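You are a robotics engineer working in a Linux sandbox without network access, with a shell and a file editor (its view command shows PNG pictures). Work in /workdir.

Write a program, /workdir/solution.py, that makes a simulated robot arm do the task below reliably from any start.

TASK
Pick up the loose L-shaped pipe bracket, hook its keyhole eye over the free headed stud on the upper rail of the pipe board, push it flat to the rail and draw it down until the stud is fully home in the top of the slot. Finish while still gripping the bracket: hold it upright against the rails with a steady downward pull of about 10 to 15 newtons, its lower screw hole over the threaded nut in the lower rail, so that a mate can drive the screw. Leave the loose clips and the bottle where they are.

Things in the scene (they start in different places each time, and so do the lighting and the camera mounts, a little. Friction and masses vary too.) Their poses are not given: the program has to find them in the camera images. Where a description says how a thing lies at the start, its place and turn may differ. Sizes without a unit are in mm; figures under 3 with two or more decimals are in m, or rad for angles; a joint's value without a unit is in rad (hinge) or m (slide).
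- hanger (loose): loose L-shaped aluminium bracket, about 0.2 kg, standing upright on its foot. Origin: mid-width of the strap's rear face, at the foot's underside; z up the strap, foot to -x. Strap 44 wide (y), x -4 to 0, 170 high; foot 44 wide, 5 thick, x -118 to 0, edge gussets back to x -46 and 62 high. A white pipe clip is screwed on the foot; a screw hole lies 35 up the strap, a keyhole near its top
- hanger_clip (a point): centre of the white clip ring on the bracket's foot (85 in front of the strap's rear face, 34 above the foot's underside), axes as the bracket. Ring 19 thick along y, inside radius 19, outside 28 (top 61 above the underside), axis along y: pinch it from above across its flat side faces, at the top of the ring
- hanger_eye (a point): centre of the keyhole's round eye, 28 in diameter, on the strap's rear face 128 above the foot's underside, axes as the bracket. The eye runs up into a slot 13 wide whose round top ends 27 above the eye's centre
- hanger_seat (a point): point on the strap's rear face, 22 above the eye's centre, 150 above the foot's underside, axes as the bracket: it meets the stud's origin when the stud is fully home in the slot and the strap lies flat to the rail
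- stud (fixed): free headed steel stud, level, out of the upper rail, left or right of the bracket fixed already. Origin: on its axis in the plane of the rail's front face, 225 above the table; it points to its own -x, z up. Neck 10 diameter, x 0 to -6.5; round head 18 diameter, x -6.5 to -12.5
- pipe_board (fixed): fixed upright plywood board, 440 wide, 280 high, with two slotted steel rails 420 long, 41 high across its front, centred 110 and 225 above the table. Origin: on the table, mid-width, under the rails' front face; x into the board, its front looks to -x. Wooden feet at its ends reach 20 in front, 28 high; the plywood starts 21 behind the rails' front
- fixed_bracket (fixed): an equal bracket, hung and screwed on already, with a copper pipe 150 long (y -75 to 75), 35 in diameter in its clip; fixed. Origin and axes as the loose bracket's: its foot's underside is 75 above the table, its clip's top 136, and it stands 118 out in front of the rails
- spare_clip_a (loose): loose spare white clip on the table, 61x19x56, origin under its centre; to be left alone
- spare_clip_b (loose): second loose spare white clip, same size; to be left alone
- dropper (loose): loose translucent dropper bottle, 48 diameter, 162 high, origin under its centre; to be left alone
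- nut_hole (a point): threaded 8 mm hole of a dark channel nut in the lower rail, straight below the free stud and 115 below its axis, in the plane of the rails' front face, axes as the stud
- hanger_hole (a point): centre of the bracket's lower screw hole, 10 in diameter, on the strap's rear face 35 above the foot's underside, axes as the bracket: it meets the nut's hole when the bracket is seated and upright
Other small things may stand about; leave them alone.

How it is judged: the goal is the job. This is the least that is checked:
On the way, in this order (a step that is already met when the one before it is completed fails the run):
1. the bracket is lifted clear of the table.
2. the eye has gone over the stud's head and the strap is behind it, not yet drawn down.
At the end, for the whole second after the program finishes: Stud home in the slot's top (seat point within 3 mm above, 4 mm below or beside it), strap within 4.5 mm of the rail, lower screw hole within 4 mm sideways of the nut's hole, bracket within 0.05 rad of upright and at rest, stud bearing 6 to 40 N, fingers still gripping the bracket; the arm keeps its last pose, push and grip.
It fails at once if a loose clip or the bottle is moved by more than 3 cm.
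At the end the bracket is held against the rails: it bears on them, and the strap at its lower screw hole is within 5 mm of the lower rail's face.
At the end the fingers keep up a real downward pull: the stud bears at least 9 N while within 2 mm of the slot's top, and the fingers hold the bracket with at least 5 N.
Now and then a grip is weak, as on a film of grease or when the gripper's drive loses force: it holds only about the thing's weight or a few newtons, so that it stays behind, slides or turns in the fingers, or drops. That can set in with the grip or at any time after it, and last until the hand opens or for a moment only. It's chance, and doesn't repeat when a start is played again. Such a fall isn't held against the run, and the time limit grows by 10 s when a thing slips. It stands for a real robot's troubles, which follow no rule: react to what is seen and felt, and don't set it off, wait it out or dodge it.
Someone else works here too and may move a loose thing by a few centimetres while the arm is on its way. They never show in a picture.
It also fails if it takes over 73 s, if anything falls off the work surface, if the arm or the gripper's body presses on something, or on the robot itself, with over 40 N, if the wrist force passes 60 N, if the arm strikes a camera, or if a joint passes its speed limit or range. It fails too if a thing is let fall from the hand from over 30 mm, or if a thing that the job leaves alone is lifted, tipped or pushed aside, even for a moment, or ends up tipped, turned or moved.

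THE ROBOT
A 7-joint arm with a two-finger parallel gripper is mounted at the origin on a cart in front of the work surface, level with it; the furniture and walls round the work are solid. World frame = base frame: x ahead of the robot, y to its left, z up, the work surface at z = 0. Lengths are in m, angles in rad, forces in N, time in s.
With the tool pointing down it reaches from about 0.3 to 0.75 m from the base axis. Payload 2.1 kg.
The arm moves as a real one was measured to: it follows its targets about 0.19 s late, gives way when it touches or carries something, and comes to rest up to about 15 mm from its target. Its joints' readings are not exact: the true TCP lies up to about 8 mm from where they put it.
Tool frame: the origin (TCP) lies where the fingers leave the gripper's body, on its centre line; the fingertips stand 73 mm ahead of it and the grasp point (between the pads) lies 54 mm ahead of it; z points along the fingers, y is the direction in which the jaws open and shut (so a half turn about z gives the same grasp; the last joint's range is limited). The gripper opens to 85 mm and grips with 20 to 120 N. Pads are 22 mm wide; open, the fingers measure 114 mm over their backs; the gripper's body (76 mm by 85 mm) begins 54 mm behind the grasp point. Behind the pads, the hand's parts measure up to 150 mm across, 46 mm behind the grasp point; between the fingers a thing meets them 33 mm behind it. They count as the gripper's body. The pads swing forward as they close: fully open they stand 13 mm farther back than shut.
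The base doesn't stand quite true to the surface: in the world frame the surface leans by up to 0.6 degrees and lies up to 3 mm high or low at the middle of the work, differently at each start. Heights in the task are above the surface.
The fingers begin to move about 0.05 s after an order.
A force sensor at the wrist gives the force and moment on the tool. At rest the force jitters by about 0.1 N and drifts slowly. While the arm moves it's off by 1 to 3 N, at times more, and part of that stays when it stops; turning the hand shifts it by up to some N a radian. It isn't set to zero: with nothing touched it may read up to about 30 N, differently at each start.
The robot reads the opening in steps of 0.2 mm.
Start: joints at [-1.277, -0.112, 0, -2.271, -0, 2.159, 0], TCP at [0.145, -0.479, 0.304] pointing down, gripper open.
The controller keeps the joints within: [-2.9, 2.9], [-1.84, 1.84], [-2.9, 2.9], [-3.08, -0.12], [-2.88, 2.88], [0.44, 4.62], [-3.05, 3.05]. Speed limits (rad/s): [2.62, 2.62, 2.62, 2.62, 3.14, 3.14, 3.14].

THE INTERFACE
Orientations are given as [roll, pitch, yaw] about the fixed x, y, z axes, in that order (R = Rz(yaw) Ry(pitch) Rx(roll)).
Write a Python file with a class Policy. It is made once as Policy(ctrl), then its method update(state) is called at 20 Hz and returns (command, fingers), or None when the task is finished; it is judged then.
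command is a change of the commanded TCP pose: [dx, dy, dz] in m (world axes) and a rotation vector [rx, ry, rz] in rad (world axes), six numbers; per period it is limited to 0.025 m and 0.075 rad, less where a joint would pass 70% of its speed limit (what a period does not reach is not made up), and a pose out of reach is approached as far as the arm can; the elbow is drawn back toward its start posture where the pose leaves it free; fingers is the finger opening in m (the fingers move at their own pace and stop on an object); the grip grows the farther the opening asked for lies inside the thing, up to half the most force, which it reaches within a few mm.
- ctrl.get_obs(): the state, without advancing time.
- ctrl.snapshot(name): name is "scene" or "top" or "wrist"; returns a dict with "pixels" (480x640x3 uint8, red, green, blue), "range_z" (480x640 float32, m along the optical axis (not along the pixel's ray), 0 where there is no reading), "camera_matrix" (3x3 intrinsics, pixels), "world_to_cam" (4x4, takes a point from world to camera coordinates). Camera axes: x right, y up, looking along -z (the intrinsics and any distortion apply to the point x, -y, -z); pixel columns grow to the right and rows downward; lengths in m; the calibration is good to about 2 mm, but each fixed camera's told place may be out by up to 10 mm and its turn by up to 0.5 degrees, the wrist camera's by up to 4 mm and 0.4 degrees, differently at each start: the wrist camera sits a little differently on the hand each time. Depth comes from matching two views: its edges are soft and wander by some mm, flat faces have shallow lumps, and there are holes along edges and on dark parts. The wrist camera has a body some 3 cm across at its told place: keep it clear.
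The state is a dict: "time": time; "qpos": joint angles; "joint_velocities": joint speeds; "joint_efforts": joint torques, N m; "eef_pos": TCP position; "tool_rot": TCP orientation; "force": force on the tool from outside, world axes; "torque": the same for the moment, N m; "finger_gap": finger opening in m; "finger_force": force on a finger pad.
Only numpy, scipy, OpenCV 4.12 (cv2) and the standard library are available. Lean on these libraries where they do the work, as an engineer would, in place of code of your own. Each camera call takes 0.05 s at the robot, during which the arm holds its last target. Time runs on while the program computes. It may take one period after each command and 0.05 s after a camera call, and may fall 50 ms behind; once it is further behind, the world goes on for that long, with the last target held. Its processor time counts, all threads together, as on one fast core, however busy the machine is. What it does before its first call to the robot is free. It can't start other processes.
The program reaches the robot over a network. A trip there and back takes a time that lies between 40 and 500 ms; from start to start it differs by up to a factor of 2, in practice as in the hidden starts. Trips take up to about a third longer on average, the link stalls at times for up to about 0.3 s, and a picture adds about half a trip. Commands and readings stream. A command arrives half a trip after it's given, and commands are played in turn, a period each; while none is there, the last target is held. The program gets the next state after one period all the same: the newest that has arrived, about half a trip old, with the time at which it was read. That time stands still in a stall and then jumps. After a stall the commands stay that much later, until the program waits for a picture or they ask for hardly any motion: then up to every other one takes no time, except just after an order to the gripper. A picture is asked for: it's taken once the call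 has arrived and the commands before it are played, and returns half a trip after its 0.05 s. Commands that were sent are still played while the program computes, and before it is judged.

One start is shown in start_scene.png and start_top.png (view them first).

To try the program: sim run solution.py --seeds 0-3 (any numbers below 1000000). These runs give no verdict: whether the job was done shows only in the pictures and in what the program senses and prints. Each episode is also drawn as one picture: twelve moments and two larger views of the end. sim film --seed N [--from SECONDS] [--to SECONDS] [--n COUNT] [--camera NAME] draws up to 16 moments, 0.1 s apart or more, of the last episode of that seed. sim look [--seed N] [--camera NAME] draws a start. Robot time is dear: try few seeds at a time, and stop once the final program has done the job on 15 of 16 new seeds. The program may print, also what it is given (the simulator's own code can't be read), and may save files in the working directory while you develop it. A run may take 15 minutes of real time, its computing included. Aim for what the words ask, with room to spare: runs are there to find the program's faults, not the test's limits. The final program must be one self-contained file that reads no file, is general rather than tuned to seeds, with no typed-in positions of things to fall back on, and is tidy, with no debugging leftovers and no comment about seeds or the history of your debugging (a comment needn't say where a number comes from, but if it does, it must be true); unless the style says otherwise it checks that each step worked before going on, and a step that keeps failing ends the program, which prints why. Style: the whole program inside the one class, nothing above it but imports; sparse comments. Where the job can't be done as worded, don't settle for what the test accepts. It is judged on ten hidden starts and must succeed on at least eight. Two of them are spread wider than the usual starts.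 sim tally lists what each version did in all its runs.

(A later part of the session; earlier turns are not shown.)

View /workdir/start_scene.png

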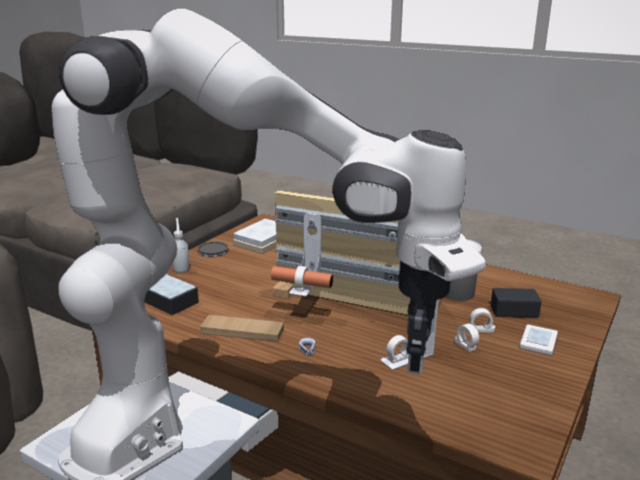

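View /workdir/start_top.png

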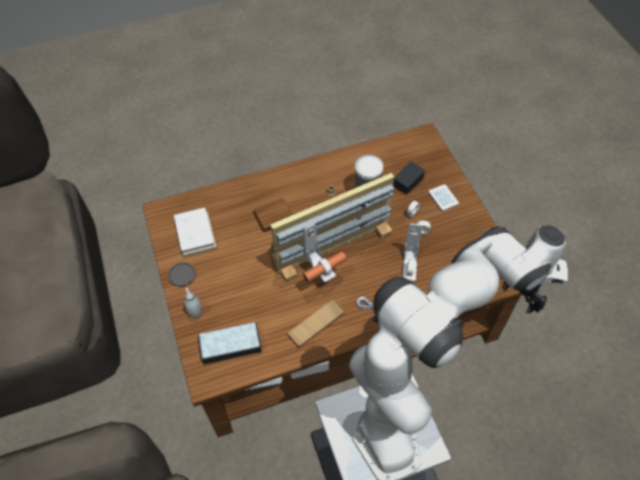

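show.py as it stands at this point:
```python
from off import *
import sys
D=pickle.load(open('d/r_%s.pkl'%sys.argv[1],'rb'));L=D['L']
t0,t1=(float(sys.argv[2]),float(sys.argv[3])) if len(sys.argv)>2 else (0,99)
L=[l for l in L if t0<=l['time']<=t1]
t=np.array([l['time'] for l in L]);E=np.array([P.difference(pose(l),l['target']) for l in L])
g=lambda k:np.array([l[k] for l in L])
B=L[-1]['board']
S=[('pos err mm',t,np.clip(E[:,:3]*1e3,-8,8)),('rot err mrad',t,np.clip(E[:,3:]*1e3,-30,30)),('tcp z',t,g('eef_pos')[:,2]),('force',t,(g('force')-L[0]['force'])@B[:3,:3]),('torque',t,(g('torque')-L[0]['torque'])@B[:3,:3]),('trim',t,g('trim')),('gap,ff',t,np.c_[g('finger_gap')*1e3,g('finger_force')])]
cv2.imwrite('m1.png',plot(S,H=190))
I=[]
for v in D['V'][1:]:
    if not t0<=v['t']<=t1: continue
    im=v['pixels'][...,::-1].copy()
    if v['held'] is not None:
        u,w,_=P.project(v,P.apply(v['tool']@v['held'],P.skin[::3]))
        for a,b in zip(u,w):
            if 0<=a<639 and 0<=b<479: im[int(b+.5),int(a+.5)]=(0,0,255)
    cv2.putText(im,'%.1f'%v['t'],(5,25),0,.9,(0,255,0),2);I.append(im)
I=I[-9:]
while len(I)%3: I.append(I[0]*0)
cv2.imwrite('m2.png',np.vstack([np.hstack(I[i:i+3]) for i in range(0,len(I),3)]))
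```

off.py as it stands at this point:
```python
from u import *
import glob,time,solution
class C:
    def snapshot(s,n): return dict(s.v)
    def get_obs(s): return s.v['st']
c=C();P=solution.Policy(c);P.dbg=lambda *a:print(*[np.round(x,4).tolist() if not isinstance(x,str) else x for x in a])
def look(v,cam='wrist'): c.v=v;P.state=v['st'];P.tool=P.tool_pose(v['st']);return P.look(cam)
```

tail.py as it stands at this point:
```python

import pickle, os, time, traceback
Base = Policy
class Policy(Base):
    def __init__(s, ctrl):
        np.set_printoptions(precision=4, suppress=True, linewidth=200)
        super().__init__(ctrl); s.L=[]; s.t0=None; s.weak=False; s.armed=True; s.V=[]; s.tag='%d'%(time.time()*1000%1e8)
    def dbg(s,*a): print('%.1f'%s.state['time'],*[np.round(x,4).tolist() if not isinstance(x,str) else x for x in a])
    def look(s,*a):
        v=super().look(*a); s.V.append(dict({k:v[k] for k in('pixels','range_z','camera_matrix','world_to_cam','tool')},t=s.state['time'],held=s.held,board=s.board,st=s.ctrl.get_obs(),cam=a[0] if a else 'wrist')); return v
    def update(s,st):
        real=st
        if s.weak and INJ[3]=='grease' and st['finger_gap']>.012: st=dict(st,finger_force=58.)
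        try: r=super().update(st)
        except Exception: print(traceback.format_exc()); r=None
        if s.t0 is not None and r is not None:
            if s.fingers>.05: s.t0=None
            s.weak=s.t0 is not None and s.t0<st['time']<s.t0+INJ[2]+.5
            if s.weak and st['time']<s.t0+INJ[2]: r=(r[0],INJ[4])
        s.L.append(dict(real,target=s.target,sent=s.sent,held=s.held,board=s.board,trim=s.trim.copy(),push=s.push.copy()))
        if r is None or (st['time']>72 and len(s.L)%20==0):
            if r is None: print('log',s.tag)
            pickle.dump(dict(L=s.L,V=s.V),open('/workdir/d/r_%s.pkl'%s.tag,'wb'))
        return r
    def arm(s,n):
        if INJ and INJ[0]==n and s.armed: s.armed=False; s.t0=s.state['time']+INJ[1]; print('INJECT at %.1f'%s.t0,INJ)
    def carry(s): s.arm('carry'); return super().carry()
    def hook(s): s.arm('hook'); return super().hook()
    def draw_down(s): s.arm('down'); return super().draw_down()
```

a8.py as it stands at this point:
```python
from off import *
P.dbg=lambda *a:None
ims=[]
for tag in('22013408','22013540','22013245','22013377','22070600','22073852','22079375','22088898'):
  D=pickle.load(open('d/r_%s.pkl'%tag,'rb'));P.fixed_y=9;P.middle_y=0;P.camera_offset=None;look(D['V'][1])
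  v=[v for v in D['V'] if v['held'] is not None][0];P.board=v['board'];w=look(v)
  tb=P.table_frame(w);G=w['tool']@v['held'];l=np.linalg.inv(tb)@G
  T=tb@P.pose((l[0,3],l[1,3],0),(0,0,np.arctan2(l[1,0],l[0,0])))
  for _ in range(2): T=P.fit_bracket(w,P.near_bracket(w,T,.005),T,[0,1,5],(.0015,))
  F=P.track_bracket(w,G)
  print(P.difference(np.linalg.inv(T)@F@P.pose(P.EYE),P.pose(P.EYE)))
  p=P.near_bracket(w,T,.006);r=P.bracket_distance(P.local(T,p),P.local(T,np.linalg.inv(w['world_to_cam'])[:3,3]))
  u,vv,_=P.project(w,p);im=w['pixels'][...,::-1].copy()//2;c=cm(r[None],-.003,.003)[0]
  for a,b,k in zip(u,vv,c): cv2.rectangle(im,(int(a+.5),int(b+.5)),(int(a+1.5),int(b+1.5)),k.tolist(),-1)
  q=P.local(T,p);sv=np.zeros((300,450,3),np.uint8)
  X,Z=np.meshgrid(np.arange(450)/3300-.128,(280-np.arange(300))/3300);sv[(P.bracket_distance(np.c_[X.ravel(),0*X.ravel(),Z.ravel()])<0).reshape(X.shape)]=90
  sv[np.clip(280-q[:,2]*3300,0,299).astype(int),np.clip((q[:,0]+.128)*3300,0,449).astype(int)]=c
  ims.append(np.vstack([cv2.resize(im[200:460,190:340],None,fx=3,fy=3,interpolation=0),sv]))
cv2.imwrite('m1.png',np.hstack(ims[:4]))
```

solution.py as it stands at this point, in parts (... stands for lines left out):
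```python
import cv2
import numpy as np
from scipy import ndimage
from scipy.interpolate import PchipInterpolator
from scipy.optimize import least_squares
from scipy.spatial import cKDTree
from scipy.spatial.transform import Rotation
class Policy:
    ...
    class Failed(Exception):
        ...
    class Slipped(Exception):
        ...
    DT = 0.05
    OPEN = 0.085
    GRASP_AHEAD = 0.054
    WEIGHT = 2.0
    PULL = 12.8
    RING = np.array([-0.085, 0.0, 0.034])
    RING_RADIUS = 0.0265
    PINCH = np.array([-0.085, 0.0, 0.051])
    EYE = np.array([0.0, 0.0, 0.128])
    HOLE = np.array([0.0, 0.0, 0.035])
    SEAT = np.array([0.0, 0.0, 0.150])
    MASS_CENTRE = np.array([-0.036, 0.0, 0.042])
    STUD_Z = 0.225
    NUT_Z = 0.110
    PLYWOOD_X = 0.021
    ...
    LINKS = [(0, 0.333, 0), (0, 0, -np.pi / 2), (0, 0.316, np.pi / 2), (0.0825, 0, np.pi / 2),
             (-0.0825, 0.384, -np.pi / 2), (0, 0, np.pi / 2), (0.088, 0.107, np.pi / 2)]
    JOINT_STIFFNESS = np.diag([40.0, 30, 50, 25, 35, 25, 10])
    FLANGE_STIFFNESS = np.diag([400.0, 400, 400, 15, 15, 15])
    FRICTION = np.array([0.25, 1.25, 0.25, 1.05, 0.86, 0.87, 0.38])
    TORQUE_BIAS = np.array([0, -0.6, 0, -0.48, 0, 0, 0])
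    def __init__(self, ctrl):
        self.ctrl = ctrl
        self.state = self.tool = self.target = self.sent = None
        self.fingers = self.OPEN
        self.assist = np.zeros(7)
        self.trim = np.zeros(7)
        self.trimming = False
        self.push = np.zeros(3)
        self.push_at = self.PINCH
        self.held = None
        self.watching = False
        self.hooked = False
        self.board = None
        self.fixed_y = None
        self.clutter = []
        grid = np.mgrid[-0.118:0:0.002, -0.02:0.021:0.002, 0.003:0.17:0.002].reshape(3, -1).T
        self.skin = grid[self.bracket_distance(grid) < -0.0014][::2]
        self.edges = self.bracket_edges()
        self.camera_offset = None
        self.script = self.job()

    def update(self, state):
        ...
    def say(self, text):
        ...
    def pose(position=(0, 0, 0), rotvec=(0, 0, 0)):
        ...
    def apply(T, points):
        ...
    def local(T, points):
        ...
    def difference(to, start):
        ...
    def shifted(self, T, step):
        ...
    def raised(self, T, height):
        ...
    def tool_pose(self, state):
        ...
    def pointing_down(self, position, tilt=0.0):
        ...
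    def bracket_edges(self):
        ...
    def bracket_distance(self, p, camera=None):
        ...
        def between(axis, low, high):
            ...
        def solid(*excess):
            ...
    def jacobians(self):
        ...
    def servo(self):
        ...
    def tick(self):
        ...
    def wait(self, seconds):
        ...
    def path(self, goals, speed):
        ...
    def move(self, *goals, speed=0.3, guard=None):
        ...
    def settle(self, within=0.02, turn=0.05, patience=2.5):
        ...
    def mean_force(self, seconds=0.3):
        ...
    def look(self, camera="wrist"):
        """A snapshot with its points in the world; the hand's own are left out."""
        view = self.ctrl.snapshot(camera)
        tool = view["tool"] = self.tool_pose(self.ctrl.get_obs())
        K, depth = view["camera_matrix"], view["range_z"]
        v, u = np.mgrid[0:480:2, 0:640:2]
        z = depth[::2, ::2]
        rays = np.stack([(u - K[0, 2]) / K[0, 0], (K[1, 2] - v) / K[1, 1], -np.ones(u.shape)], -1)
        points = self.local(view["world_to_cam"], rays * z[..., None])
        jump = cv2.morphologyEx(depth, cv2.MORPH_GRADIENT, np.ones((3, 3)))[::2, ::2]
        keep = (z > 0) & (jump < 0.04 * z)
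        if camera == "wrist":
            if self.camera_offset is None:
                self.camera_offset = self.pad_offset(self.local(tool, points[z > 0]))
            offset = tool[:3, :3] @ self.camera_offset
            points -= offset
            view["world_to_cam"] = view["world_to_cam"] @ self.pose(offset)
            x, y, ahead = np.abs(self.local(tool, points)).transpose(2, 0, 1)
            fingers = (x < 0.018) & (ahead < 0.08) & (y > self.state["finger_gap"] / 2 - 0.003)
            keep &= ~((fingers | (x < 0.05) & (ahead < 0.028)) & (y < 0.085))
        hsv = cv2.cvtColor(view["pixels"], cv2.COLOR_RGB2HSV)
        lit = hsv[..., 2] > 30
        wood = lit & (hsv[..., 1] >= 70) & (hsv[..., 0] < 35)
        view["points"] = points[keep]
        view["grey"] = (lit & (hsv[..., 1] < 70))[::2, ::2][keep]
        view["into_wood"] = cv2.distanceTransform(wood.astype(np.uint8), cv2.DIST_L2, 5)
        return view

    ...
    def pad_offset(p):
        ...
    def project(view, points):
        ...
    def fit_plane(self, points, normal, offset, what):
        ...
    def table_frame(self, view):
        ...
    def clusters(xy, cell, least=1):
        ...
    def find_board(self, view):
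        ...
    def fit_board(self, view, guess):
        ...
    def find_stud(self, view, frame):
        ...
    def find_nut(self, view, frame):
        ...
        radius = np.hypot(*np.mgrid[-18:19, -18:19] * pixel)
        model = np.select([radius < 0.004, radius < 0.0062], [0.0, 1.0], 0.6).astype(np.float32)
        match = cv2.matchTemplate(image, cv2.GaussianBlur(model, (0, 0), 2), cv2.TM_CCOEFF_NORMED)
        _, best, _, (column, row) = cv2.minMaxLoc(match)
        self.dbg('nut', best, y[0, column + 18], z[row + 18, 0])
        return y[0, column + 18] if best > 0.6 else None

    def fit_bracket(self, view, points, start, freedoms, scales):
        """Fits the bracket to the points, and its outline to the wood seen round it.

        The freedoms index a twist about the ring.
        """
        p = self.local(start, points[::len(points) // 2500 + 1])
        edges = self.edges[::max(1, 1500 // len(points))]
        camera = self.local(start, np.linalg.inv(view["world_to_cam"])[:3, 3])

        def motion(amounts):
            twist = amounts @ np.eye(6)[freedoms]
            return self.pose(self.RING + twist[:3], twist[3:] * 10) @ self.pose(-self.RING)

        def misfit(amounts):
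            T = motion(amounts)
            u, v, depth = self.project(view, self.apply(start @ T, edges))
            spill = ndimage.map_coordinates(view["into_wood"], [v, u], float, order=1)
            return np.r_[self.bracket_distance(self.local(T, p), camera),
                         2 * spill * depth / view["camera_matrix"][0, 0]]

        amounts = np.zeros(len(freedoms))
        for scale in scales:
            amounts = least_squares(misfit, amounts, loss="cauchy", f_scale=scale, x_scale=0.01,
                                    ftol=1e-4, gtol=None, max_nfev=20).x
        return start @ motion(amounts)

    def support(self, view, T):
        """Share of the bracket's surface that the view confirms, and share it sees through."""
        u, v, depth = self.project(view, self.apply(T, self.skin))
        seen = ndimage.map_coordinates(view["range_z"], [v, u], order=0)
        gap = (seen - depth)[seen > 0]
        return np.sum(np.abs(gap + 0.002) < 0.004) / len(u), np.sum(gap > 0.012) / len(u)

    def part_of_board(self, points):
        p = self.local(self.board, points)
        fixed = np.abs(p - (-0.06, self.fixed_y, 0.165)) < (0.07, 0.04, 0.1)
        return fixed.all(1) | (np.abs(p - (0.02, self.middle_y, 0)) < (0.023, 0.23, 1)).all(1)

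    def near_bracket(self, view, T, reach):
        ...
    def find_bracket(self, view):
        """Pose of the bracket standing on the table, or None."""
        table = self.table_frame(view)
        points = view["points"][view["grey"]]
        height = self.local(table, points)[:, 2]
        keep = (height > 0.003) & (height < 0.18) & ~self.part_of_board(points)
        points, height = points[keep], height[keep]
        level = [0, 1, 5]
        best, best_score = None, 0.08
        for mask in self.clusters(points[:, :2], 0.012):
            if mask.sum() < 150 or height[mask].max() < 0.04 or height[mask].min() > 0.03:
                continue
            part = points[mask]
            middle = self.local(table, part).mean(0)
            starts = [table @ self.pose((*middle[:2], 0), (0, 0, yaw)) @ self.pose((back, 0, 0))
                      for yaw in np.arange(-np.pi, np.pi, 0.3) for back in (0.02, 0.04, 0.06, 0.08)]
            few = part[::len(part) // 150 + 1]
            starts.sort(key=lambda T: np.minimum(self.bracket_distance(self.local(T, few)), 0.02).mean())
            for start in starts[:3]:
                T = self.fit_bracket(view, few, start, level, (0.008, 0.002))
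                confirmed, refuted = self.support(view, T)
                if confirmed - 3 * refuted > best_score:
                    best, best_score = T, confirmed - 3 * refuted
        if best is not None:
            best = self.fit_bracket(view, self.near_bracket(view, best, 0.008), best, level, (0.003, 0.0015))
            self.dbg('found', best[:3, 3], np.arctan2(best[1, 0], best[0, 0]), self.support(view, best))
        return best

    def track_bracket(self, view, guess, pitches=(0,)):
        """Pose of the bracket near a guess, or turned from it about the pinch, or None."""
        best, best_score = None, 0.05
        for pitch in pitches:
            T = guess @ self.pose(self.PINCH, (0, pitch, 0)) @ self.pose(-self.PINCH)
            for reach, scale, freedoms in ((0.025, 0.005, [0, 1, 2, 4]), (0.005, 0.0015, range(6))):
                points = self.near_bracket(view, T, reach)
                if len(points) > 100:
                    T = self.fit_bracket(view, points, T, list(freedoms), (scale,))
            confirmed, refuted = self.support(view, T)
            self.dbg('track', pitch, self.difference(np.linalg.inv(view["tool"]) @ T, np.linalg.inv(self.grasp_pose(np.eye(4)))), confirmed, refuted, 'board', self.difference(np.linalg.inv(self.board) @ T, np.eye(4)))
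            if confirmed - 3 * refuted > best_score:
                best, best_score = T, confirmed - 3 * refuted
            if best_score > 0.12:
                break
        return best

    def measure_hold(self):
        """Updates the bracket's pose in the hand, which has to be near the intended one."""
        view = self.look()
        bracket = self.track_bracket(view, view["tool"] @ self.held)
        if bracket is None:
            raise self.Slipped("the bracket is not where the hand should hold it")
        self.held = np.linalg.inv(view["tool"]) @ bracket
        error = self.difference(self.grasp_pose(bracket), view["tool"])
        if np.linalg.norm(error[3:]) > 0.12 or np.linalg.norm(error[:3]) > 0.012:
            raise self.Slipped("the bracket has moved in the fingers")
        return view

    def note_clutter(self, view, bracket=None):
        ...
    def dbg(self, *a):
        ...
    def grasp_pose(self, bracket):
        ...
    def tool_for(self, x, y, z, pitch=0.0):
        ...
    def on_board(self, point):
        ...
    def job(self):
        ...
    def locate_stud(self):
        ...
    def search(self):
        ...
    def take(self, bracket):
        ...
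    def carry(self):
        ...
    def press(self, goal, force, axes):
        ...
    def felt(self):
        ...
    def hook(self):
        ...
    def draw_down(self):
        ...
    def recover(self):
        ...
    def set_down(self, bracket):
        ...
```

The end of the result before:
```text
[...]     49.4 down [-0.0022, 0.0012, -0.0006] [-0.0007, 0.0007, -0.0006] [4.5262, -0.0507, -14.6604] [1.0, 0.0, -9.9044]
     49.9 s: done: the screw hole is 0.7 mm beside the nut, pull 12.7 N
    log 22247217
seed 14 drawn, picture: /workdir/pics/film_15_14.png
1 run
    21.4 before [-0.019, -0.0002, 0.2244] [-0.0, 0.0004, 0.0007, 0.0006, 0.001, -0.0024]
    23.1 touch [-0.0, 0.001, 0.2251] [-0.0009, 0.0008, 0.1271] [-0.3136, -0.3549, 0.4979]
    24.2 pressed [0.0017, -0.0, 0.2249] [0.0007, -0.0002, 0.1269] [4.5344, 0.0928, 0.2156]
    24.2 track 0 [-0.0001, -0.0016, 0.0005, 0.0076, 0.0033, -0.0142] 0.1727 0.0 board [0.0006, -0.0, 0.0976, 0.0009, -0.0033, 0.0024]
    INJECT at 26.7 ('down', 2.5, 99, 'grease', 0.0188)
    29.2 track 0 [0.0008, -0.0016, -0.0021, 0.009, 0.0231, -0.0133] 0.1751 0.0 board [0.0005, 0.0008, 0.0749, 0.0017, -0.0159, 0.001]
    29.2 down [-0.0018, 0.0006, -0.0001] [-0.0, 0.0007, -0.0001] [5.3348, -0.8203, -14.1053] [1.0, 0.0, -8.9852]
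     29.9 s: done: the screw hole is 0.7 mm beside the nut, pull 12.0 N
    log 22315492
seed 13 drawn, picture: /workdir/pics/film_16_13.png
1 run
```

```bash
cd /workdir; python3 show.py 22247217 14 33; cp m1.png m3.png; cp m2.png m4.png; python3 show.py 22315492 21 31; sim film --seed 14 --from 18 --to 33 --n 16
```

View /workdir/m3.png

View /workdir/m4.png

View /workdir/m1.png

```text
picture: /workdir/pics/part_0_14.png
```

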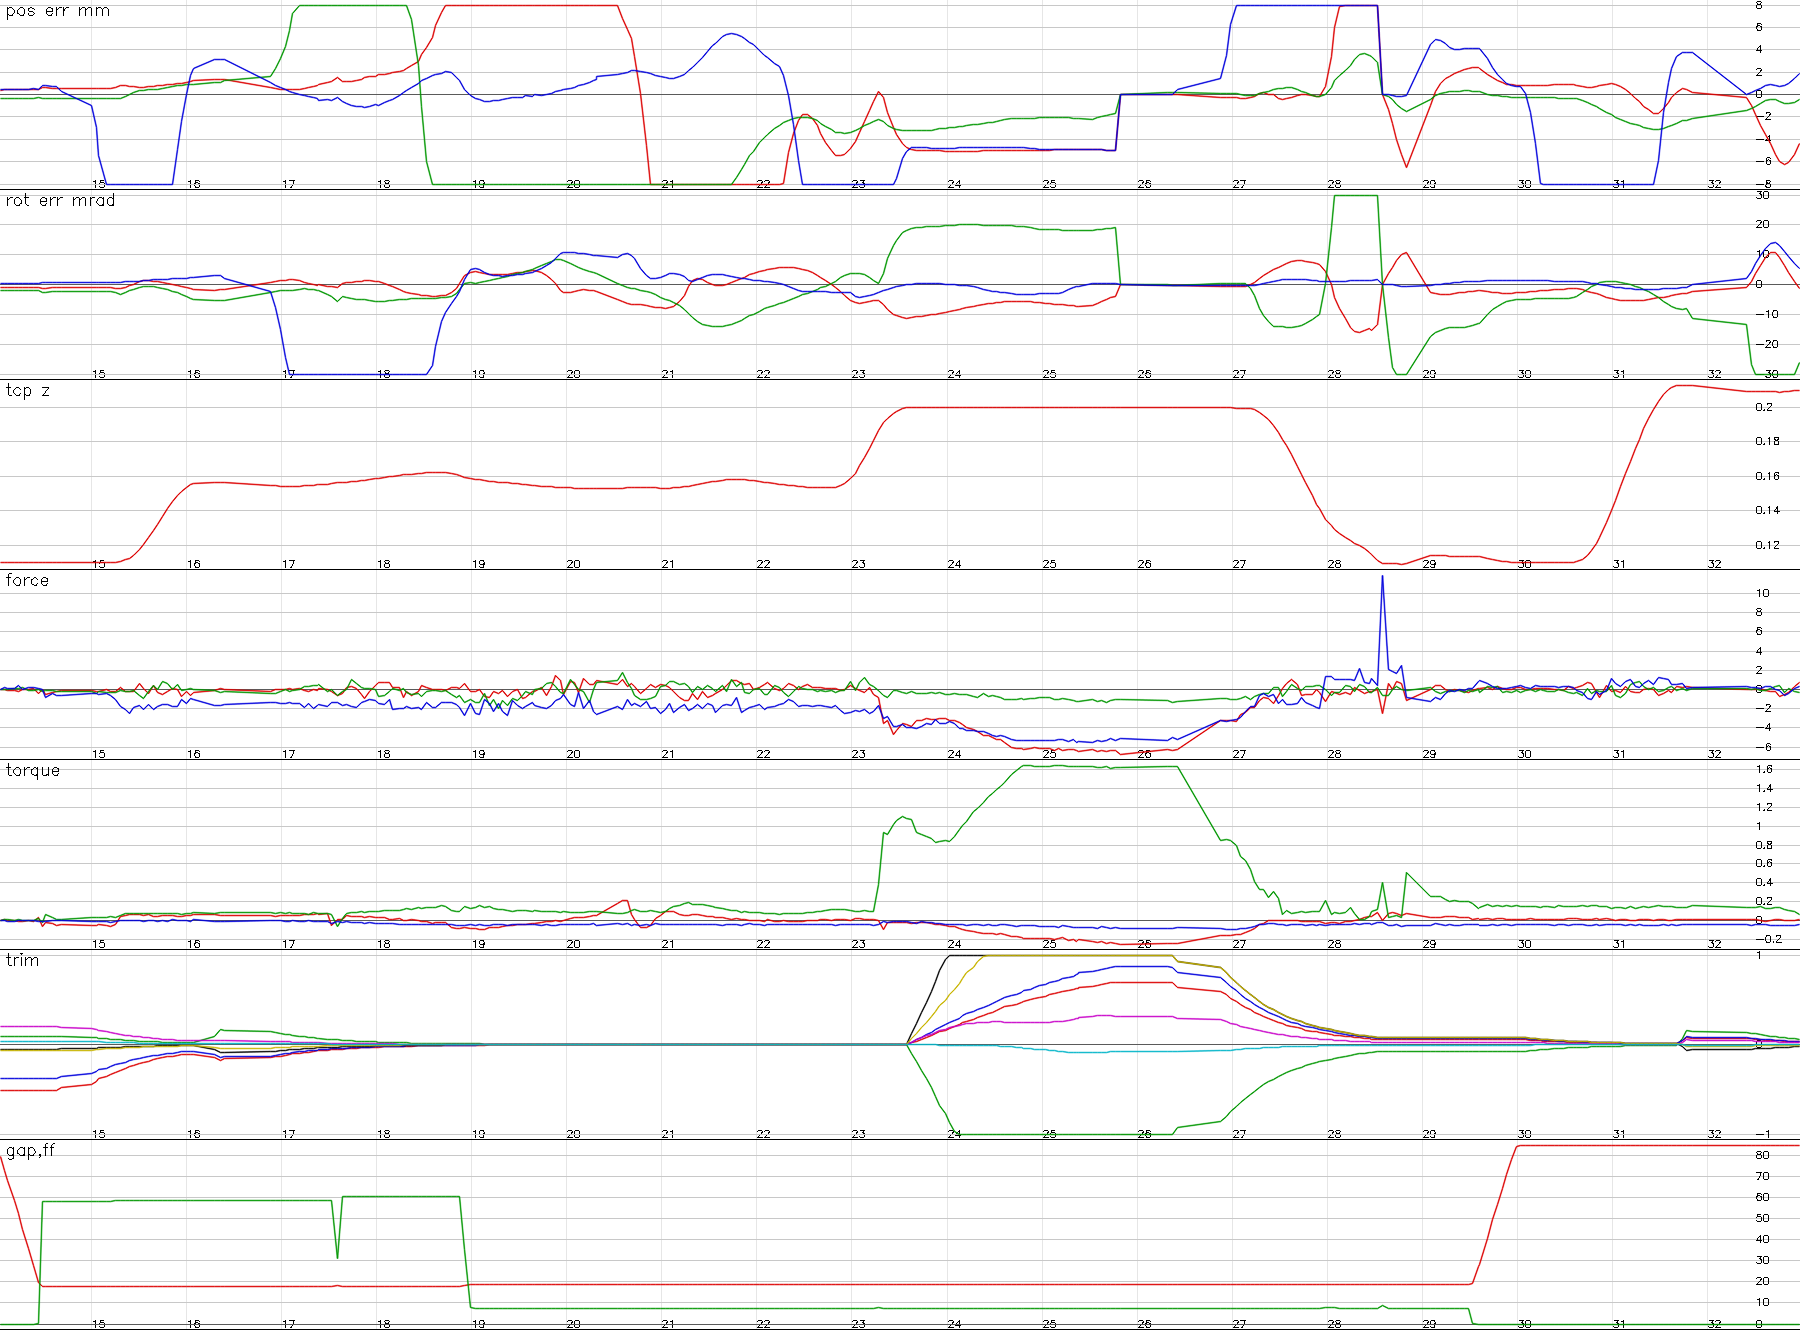

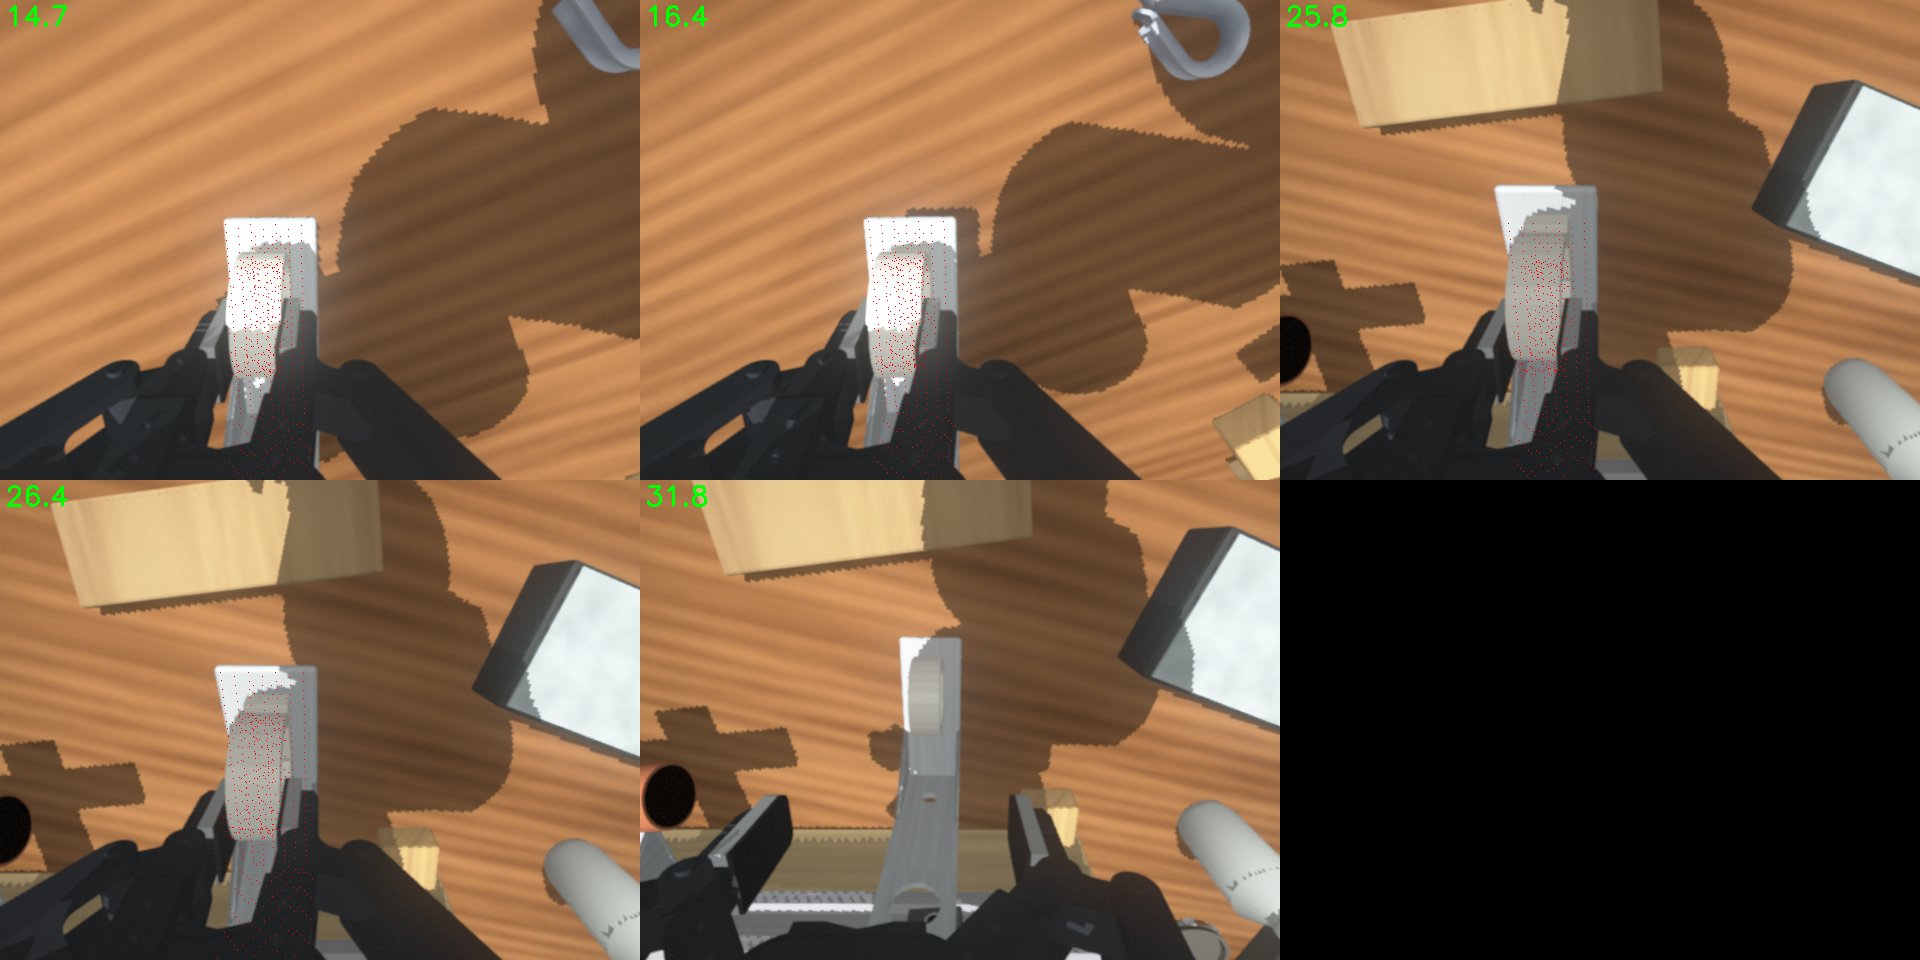

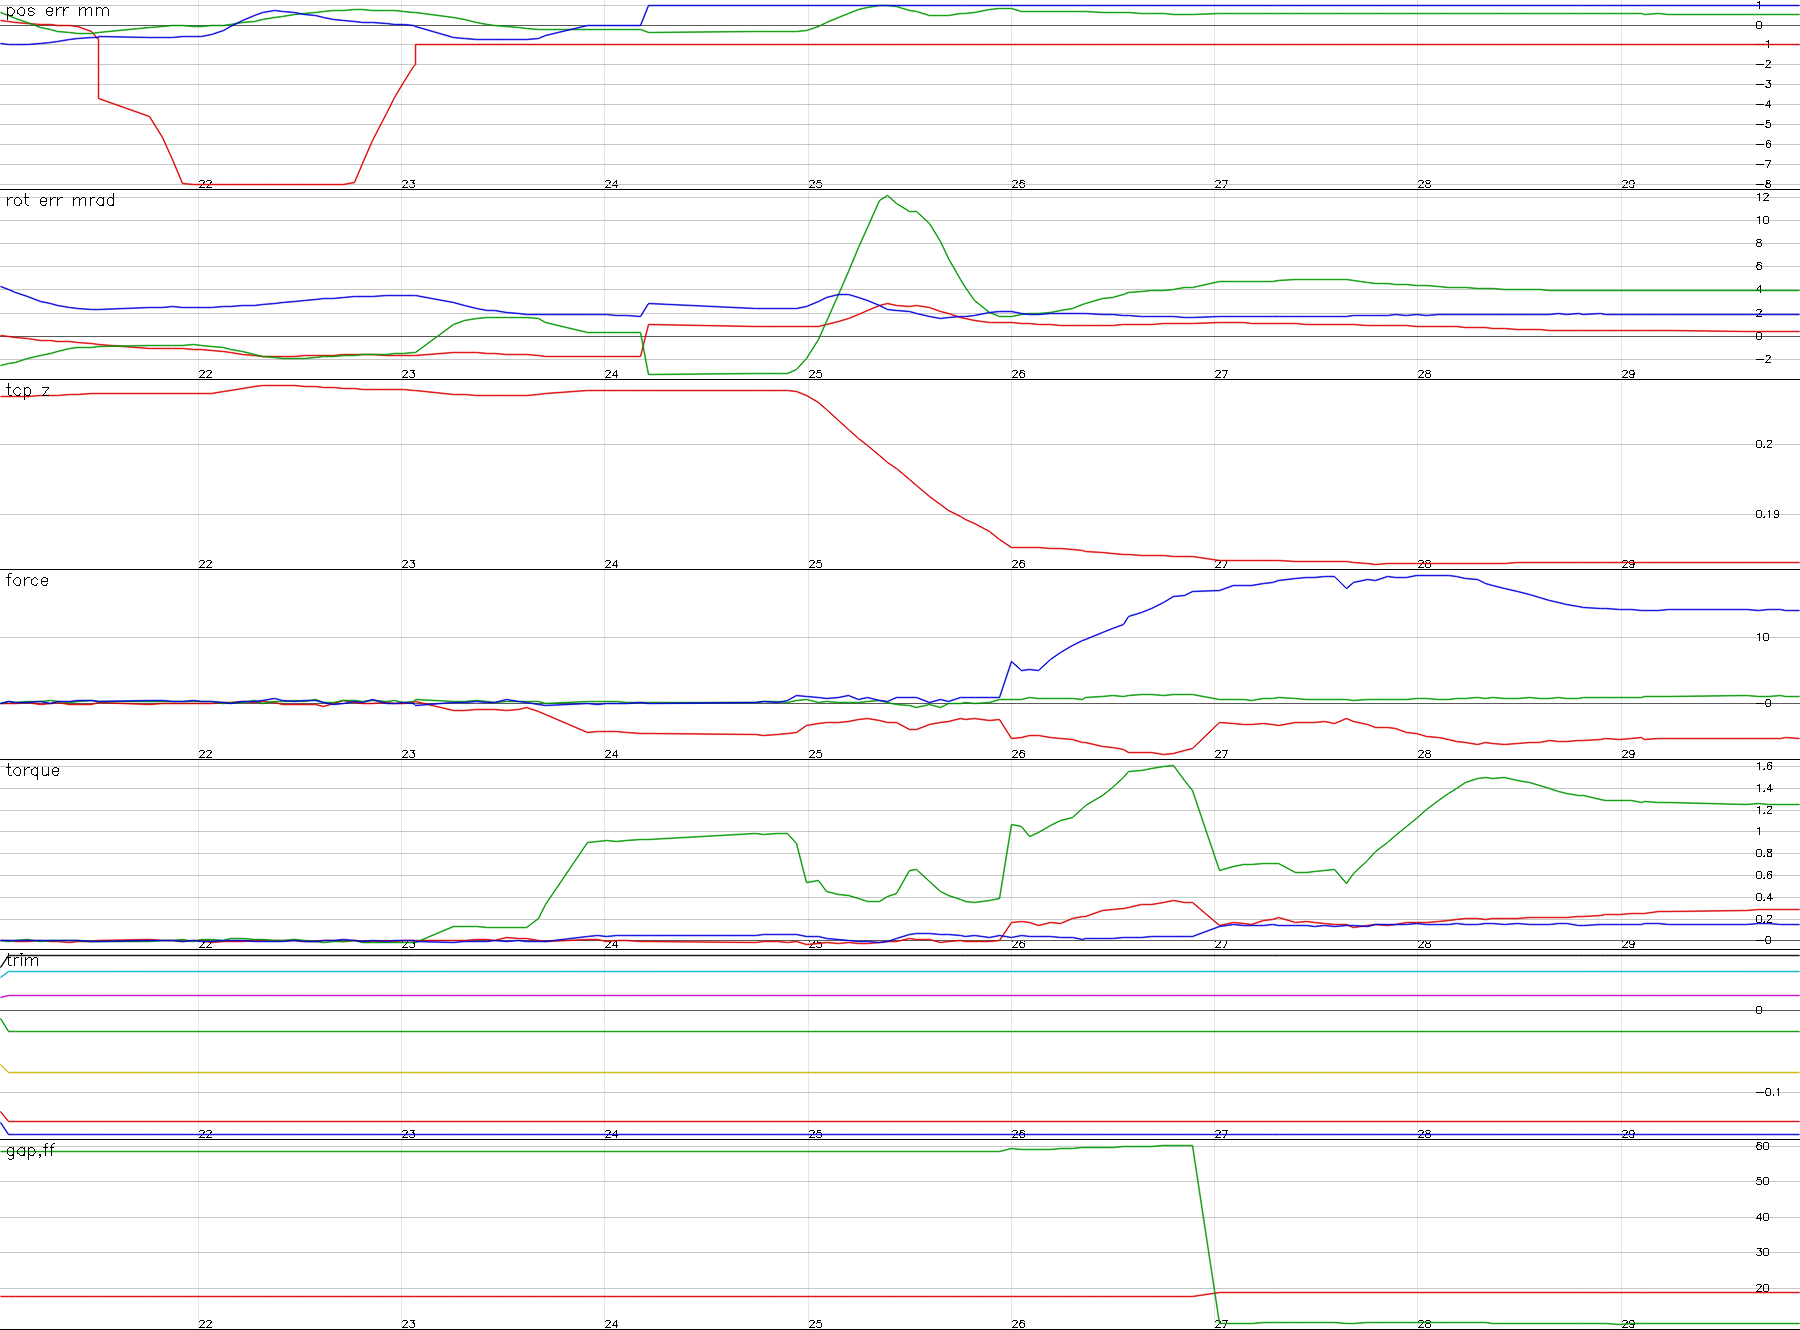

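```bash
cd /workdir; python3 - <<'E'
s=open('solution.py').read()
a=s.index("    def track_bracket");b=s.index("    def measure_hold")
s=s[:a]+'''    def track_bracket(self, view, guess):
        """Pose of the bracket near a guess, or turned from it about the pinch, or None."""
        best, best_score = None, 0.05
        for pitch in (0, 0.3, 0.6, 0.9, 1.2):
            T = guess @ self.pose(self.PINCH, (0, pitch, 0)) @ self.pose(-self.PINCH)
            for reach, thin, scale, freedoms in ((0.025, 8, 0.008, [0, 1, 2, 4]),
                                                 (0.012, 8, 0.003, [0, 1, 2, 3, 4, 5]),
                                                 (0.005, 2, 0.0015, [0, 1, 2, 3, 4, 5])):
                points = self.near_bracket(view, T, reach)
                if len(points) > 200:
                    T = self.fit_bracket(view, points[::thin], T, freedoms, (scale,))
            confirmed, refuted = self.support(view, T)
            self.dbg('track', pitch, self.difference(np.linalg.inv(view["tool"]) @ T, np.linalg.inv(self.grasp_pose(np.eye(4)))), confirmed, refuted, 'board', self.difference(np.linalg.inv(self.board) @ T, np.eye(4)))
            if confirmed - 3 * refuted > best_score:
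                best, best_score = T, confirmed - 3 * refuted
            if confirmed > 0.1 and refuted < 0.006:
                break
        return best

'''+s[b:]
s=s.replace('''        tool = view["tool"] = self.tool_pose(self.ctrl.get_obs())
''','')
s=s.replace('''            if self.camera_offset is None:
''','''            if self.mount is None:
                self.mount = view["world_to_cam"] @ self.tool_pose(self.ctrl.get_obs())
            tool = view["tool"] = np.linalg.inv(view["world_to_cam"]) @ self.mount
            if self.camera_offset is None:
''')
s=s.replace("self.camera_offset = None","self.mount = self.camera_offset = None")
open('solution.py','w').write(s)
t=open('tail.py').read()
t=t.replace("{k:v[k] for k in('pixels','range_z','camera_matrix','world_to_cam','tool')}","{k:v.get(k) for k in('pixels','range_z','camera_matrix','world_to_cam','tool')}")
open('tail.py','w').write(t)
E
cat >> off.py <<'E'
def load(tag):
    D=pickle.load(open('d/r_%s.pkl'%tag,'rb'));P.camera_offset=np.zeros(3);v=D['V'][1];P.mount=v['world_to_cam']@v['tool'];P.fixed_y=9;P.middle_y=0;P.board=D['L'][-1]['board'];return D
def draw(w,T):
    im=w['pixels'][...,::-1].copy()
    if T is not None:
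        u,v,_=P.project(w,P.apply(T,np.vstack([P.edges[::3],P.skin[::5]])))
        for a,b in zip(u,v):
            if 0<=a<639 and 0<=b<479: im[int(b+.5),int(a+.5)]=(0,0,255)
    return im
E
cat > a9.py <<'E'
from off import *
D=load('22247217');I=[]
for v in D['V']:
    if v['held'] is None or v['t']>27: continue
    w=look(v);t=time.time();T=P.track_bracket(w,w['tool']@v['held']);print(v['t'],time.time()-t,P.support(w,w['tool']@v['held']));I.append(draw(w,T)[150:,100:450])
cv2.imwrite('m1.png',cv2.resize(np.hstack(I),None,fx=1.4,fy=1.4))
E
OMP_NUM_THREADS=1 python3 a9.py
```

View /workdir/m1.png

```text
track 0 [-0.0016, -0.0017, 0.002, 0.0006, -0.0025, -0.0175] 0.1693 0.0 board [-0.1901, -0.4479, -0.0064, -0.0034, 0.0115, -0.6416]
14.6833 0.06390619277954102 (np.float64(0.17752050168837433), np.float64(0.00723589001447178))
track 0 [-0.0019, -0.0013, 0.0027, -0.0034, -0.0115, -0.0115] 0.1775 0.0 board [-0.1887, -0.4477, 0.0392, -0.0038, 0.0191, -0.6455]
16.4 0.032317161560058594 (np.float64(0.1678726483357453), np.float64(0.001447178002894356))
track 0 [-0.0198, -0.0004, 0.006, 0.0303, -0.1367, 0.0012] 0.124 0.0236 board [-0.0538, -0.0009, 0.0864, 0.0329, 0.1466, -0.0141]
track 0.3 [-0.0284, 0.0001, 0.0306, -0.0043, -0.3733, 0.0012] 0.2253 0.0 board [-0.0627, -0.0012, 0.0618, -0.0002, 0.3834, -0.0137]
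25.825 0.11626815795898438 (np.float64(0.059334298118668596), np.float64(0.07621804148576941))
track 0 [-0.0205, -0.0003, 0.0072, 0.0276, -0.1488, 0.0015] 0.123 0.0174 board [-0.0548, -0.001, 0.0849, 0.0295, 0.1591, -0.0143]
track 0.3 [-0.022, -0.0004, 0.0178, 0.0468, -0.3033, 0.0081] 0.1066 0.0584 board [-0.0564, -0.0009, 0.0743, 0.0497, 0.3136, -0.0208]
track 0.6 [-0.0224, -0.0004, 0.0181, 0.0465, -0.31, 0.0081] 0.1023 0.0622 board [-0.0567, -0.0009, 0.074, 0.0494, 0.3203, -0.0208]
track 0.9 [-0.0282, 0.0001, 0.0304, -0.005, -0.3705, 0.0011] 0.2214 0.0 board [-0.0627, -0.0012, 0.0618, -0.0016, 0.3811, -0.0134]
26.425 0.32074737548828125 (np.float64(0.1085383502170767), np.float64(0.02219006271104679))
```

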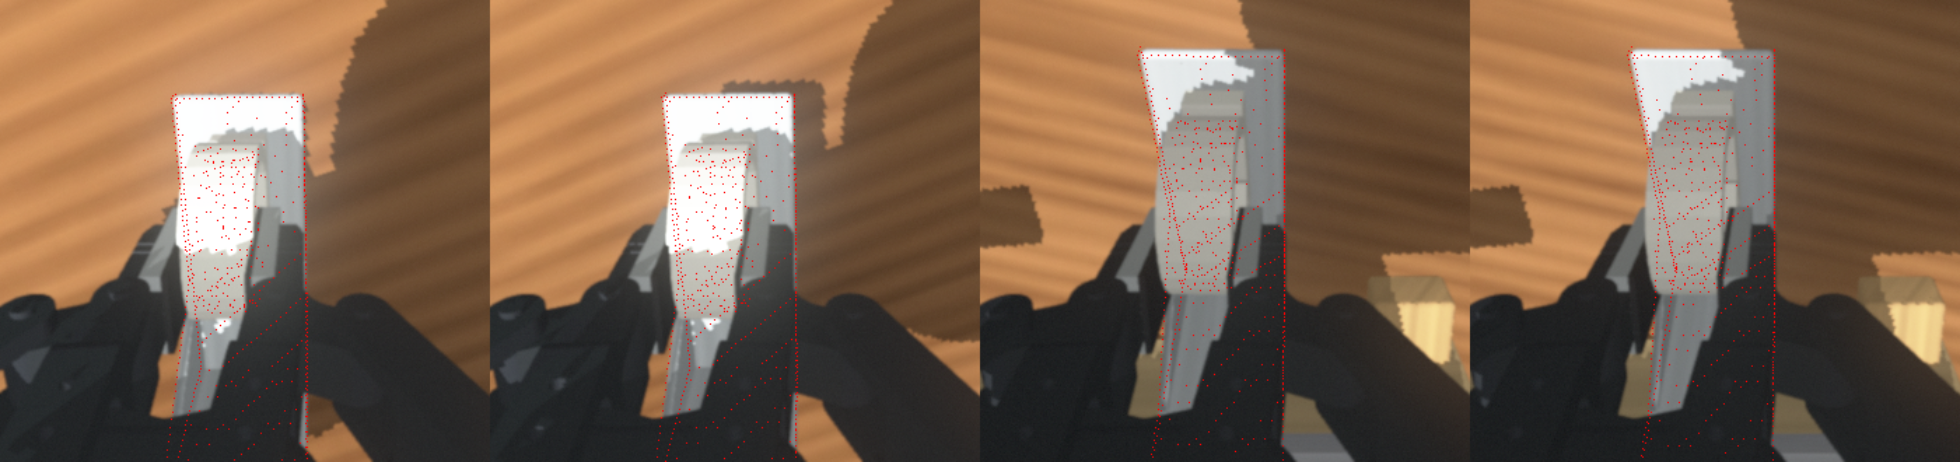

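```bash
cd /workdir; python3 - <<'E'
s=open('solution.py').read()
a=s.index("    def fit_bracket");b=s.index("    def support")
s=s[:a]+'''    def fit_bracket(self, view, points, start, freedoms, scale, outline=False):
        """Fits the bracket to the points and, if asked, its outline to the wood seen round it.

        The freedoms index a twist about the ring.
        """
        p = self.local(start, points[::len(points) // (2000 if outline else 300) + 1])
        camera = self.local(start, np.linalg.inv(view["world_to_cam"])[:3, 3])

        def motion(amounts):
            twist = amounts @ np.eye(6)[list(freedoms)]
            return self.pose(self.RING + twist[:3], twist[3:] * 10) @ self.pose(-self.RING)

        def misfit(amounts):
            T = motion(amounts)
            distance = self.bracket_distance(self.local(T, p), camera)
            if not outline:
                return distance
            u, v, depth = self.project(view, self.apply(start @ T, self.edges))
            spill = ndimage.map_coordinates(view["into_wood"], [v, u], float, order=1)
            return np.r_[distance, 2 * spill * depth / view["camera_matrix"][0, 0]]

        fit = least_squares(misfit, np.zeros(len(freedoms)), loss="cauchy", f_scale=scale,
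                            x_scale=0.01, ftol=1e-4, gtol=None, max_nfev=20)
        return start @ motion(fit.x)

    def refine_bracket(self, view, T, freedoms, reach):
        for within, scale in ((reach, reach / 3), (0.012, 0.003), (0.005, 0.0015)):
            points = self.near_bracket(view, T, within)
            if len(points) > 100:
                T = self.fit_bracket(view, points, T, freedoms, scale, outline=within < 0.01)
        return T

'''+s[b:]
a=s.index("            for reach, thin, scale");b=s.index("            confirmed, refuted = self.support(view, T)\n            self.dbg('track'")
s=s[:a]+"            T = self.refine_bracket(view, T, range(6), 0.025)\n"+s[b:]
s=s.replace("T = self.fit_bracket(view, few, start, level, (0.008, 0.002))","T = self.fit_bracket(view, few, self.fit_bracket(view, few, start, level, 0.008), level, 0.002)")
s=s.replace("self.fit_bracket(view, self.near_bracket(view, best, 0.008), best, level, (0.003, 0.0015))","self.refine_bracket(view, best, level, 0.015)")
open('solution.py','w').write(s)
E
OMP_NUM_THREADS=1 python3 a9.py; sed -i 's/P.fixed_y=9;P.middle_y=0;P.camera_offset=None;look(D\[.V.\]\[1\])/D=load(tag)/; s/T,\[0,1,5\],(.0015,))/T,[0,1,5],.0015,True)/' a8.py; python3 a8.py
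```

```text
track 0 [-0.0015, -0.0017, 0.002, 0.0004, -0.0024, -0.0174] 0.1698 0.0 board [-0.1901, -0.4479, -0.0063, -0.0037, 0.0115, -0.6417]
14.6833 0.033721923828125 (np.float64(0.17752050168837433), np.float64(0.00723589001447178))
track 0 [-0.0019, -0.0013, 0.0027, -0.0034, -0.0115, -0.0115] 0.1775 0.0 board [-0.1887, -0.4477, 0.0392, -0.0039, 0.0191, -0.6455]
16.4 0.03901410102844238 (np.float64(0.1678726483357453), np.float64(0.001447178002894356))
track 0 [-0.0198, -0.0004, 0.006, 0.0292, -0.137, 0.001] 0.1245 0.0236 board [-0.0538, -0.0009, 0.0864, 0.0318, 0.1469, -0.0139]
track 0.3 [-0.0285, 0.0, 0.0306, -0.004, -0.3733, 0.0011] 0.2253 0.0 board [-0.0627, -0.0012, 0.0618, 0.0001, 0.3834, -0.0136]
25.825 0.11887526512145996 (np.float64(0.059334298118668596), np.float64(0.07621804148576941))
track 0 [-0.0346, 0.0005, 0.0263, -0.0223, -0.3565, 0.0043] 0.1602 0.0391 board [-0.0691, -0.0016, 0.0659, -0.019, 0.3672, -0.0166]
track 0.3 [-0.0331, 0.0, 0.0297, 0.0001, -0.4885, 0.0032] 0.0989 0.0786 board [-0.0676, -0.0011, 0.0626, 0.0041, 0.4991, -0.0154]
track 0.6 [-0.0186, -0.0006, 0.0127, 0.0765, -0.2269, 0.0075] 0.1119 0.0569 board [-0.0529, -0.0007, 0.0794, 0.0789, 0.237, -0.0204]
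track 0.9 [-0.0203, -0.0006, 0.015, 0.0774, -0.2592, 0.0089] 0.1148 0.056 board [-0.0546, -0.0007, 0.0771, 0.08, 0.2693, -0.0218]
track 1.2 [-0.121, 0.0002, 0.0185, -0.0062, -1.2804, 0.0076] 0.095 0.4269 board [-0.1553, -0.0002, 0.0747, 0.0027, 1.291, -0.0179]
26.425 0.5427265167236328 (np.float64(0.1085383502170767), np.float64(0.02219006271104679))
[-0.0002 -0.0003  0.      0.0025 -0.0014  0.0004]
[ 0.      0.0006 -0.     -0.0054 -0.     -0.0013]
[-0.      0.0001  0.0001 -0.0005 -0.0006 -0.0001]
[-0.0001  0.0004  0.0001 -0.0041 -0.0014 -0.0009]
[ 0.0001  0.0001 -0.0001 -0.0013  0.0012 -0.0004]
[ 0.0002 -0.0004 -0.0002  0.004   0.0018  0.0007]
[-0.0001  0.0001  0.0003 -0.0011 -0.0014 -0.    ]
[ 0.      0.0004  0.0001 -0.0038 -0.0001 -0.001 ]
```

```bash
cd /workdir; python3 - <<'E'
s=open('solution.py').read()
a=s.index("    def track_bracket");b=s.index("    def measure_hold")
s=s[:a]+'''    def likeliest(self, points, poses, cap, count):
        """The poses that bring the bracket's surface nearest to the points."""
        few, poses = points[::len(points) // 120 + 1], np.array(poses)
        p = (few - poses[:, None, :3, 3]) @ poses[:, :3, :3]
        distance = np.abs(self.bracket_distance(p.reshape(-1, 3))).reshape(len(poses), -1)
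        return poses[np.argsort(np.minimum(distance, cap).mean(1))[:count]]

    def track_bracket(self, view, guess):
        """Pose of the bracket at a guess, or turned and slid from it in the fingers, or None."""
        best = self.refine_bracket(view, guess, range(6), 0.015)
        confirmed, refuted = self.support(view, best)
        points = self.near_bracket(view, guess, 0.06)
        if (confirmed < 0.1 or refuted > 0.006) and len(points) > 100:
            turns = [self.pose(rotvec=(0, pitch, 0)) @ self.pose(-self.RING)
                     for pitch in np.arange(-0.3, 1.6, 0.08)]
            slides = [guess @ self.pose(self.RING + (x, 0, z))
                      for x in np.arange(-0.024, 0.013, 0.006) for z in np.arange(-0.03, 0.02, 0.006)]
            starts = self.likeliest(points, [slide @ turn for slide in slides for turn in turns], 0.006, 3)
            fits = [best] + [self.refine_bracket(view, T, range(6), 0.012) for T in starts]
            best = max(fits, key=lambda T: self.merit(view, T))
        self.dbg('track', self.difference(np.linalg.inv(view["tool"]) @ best, np.linalg.inv(self.grasp_pose(np.eye(4)))), self.support(view, best), 'board', self.difference(np.linalg.inv(self.board) @ best, np.eye(4)))
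        return best if self.merit(view, best) > 0.06 else None

'''+s[b:]
s=s.replace('''    def part_of_board''','''    def merit(self, view, T):
        confirmed, refuted = self.support(view, T)
        return confirmed - 3 * refuted

    def part_of_board''')
open('solution.py','w').write(s)
E
OMP_NUM_THREADS=1 python3 a9.py
```

```text
track [-0.0015, -0.0017, 0.002, 0.0004, -0.0024, -0.0174] [0.1698, 0.0] board [-0.1901, -0.4479, -0.0063, -0.0037, 0.0115, -0.6417]
14.6833 0.035207509994506836 (np.float64(0.17752050168837433), np.float64(0.00723589001447178))
track [-0.0019, -0.0013, 0.0027, -0.0034, -0.0115, -0.0115] [0.1775, 0.0] board [-0.1887, -0.4477, 0.0392, -0.0039, 0.0191, -0.6455]
16.4 0.03625965118408203 (np.float64(0.1678726483357453), np.float64(0.001447178002894356))
track [-0.0285, 0.0, 0.0306, -0.004, -0.3733, 0.0011] [0.2253, 0.0] board [-0.0627, -0.0012, 0.0618, 0.0001, 0.3834, -0.0136]
25.825 0.05587148666381836 (np.float64(0.059334298118668596), np.float64(0.07621804148576941))
track [-0.0282, 0.0001, 0.0304, -0.0049, -0.3705, 0.0011] [0.2214, 0.0] board [-0.0627, -0.0012, 0.0618, -0.0016, 0.3811, -0.0134]
26.425 0.2968611717224121 (np.float64(0.1085383502170767), np.float64(0.02219006271104679))
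```

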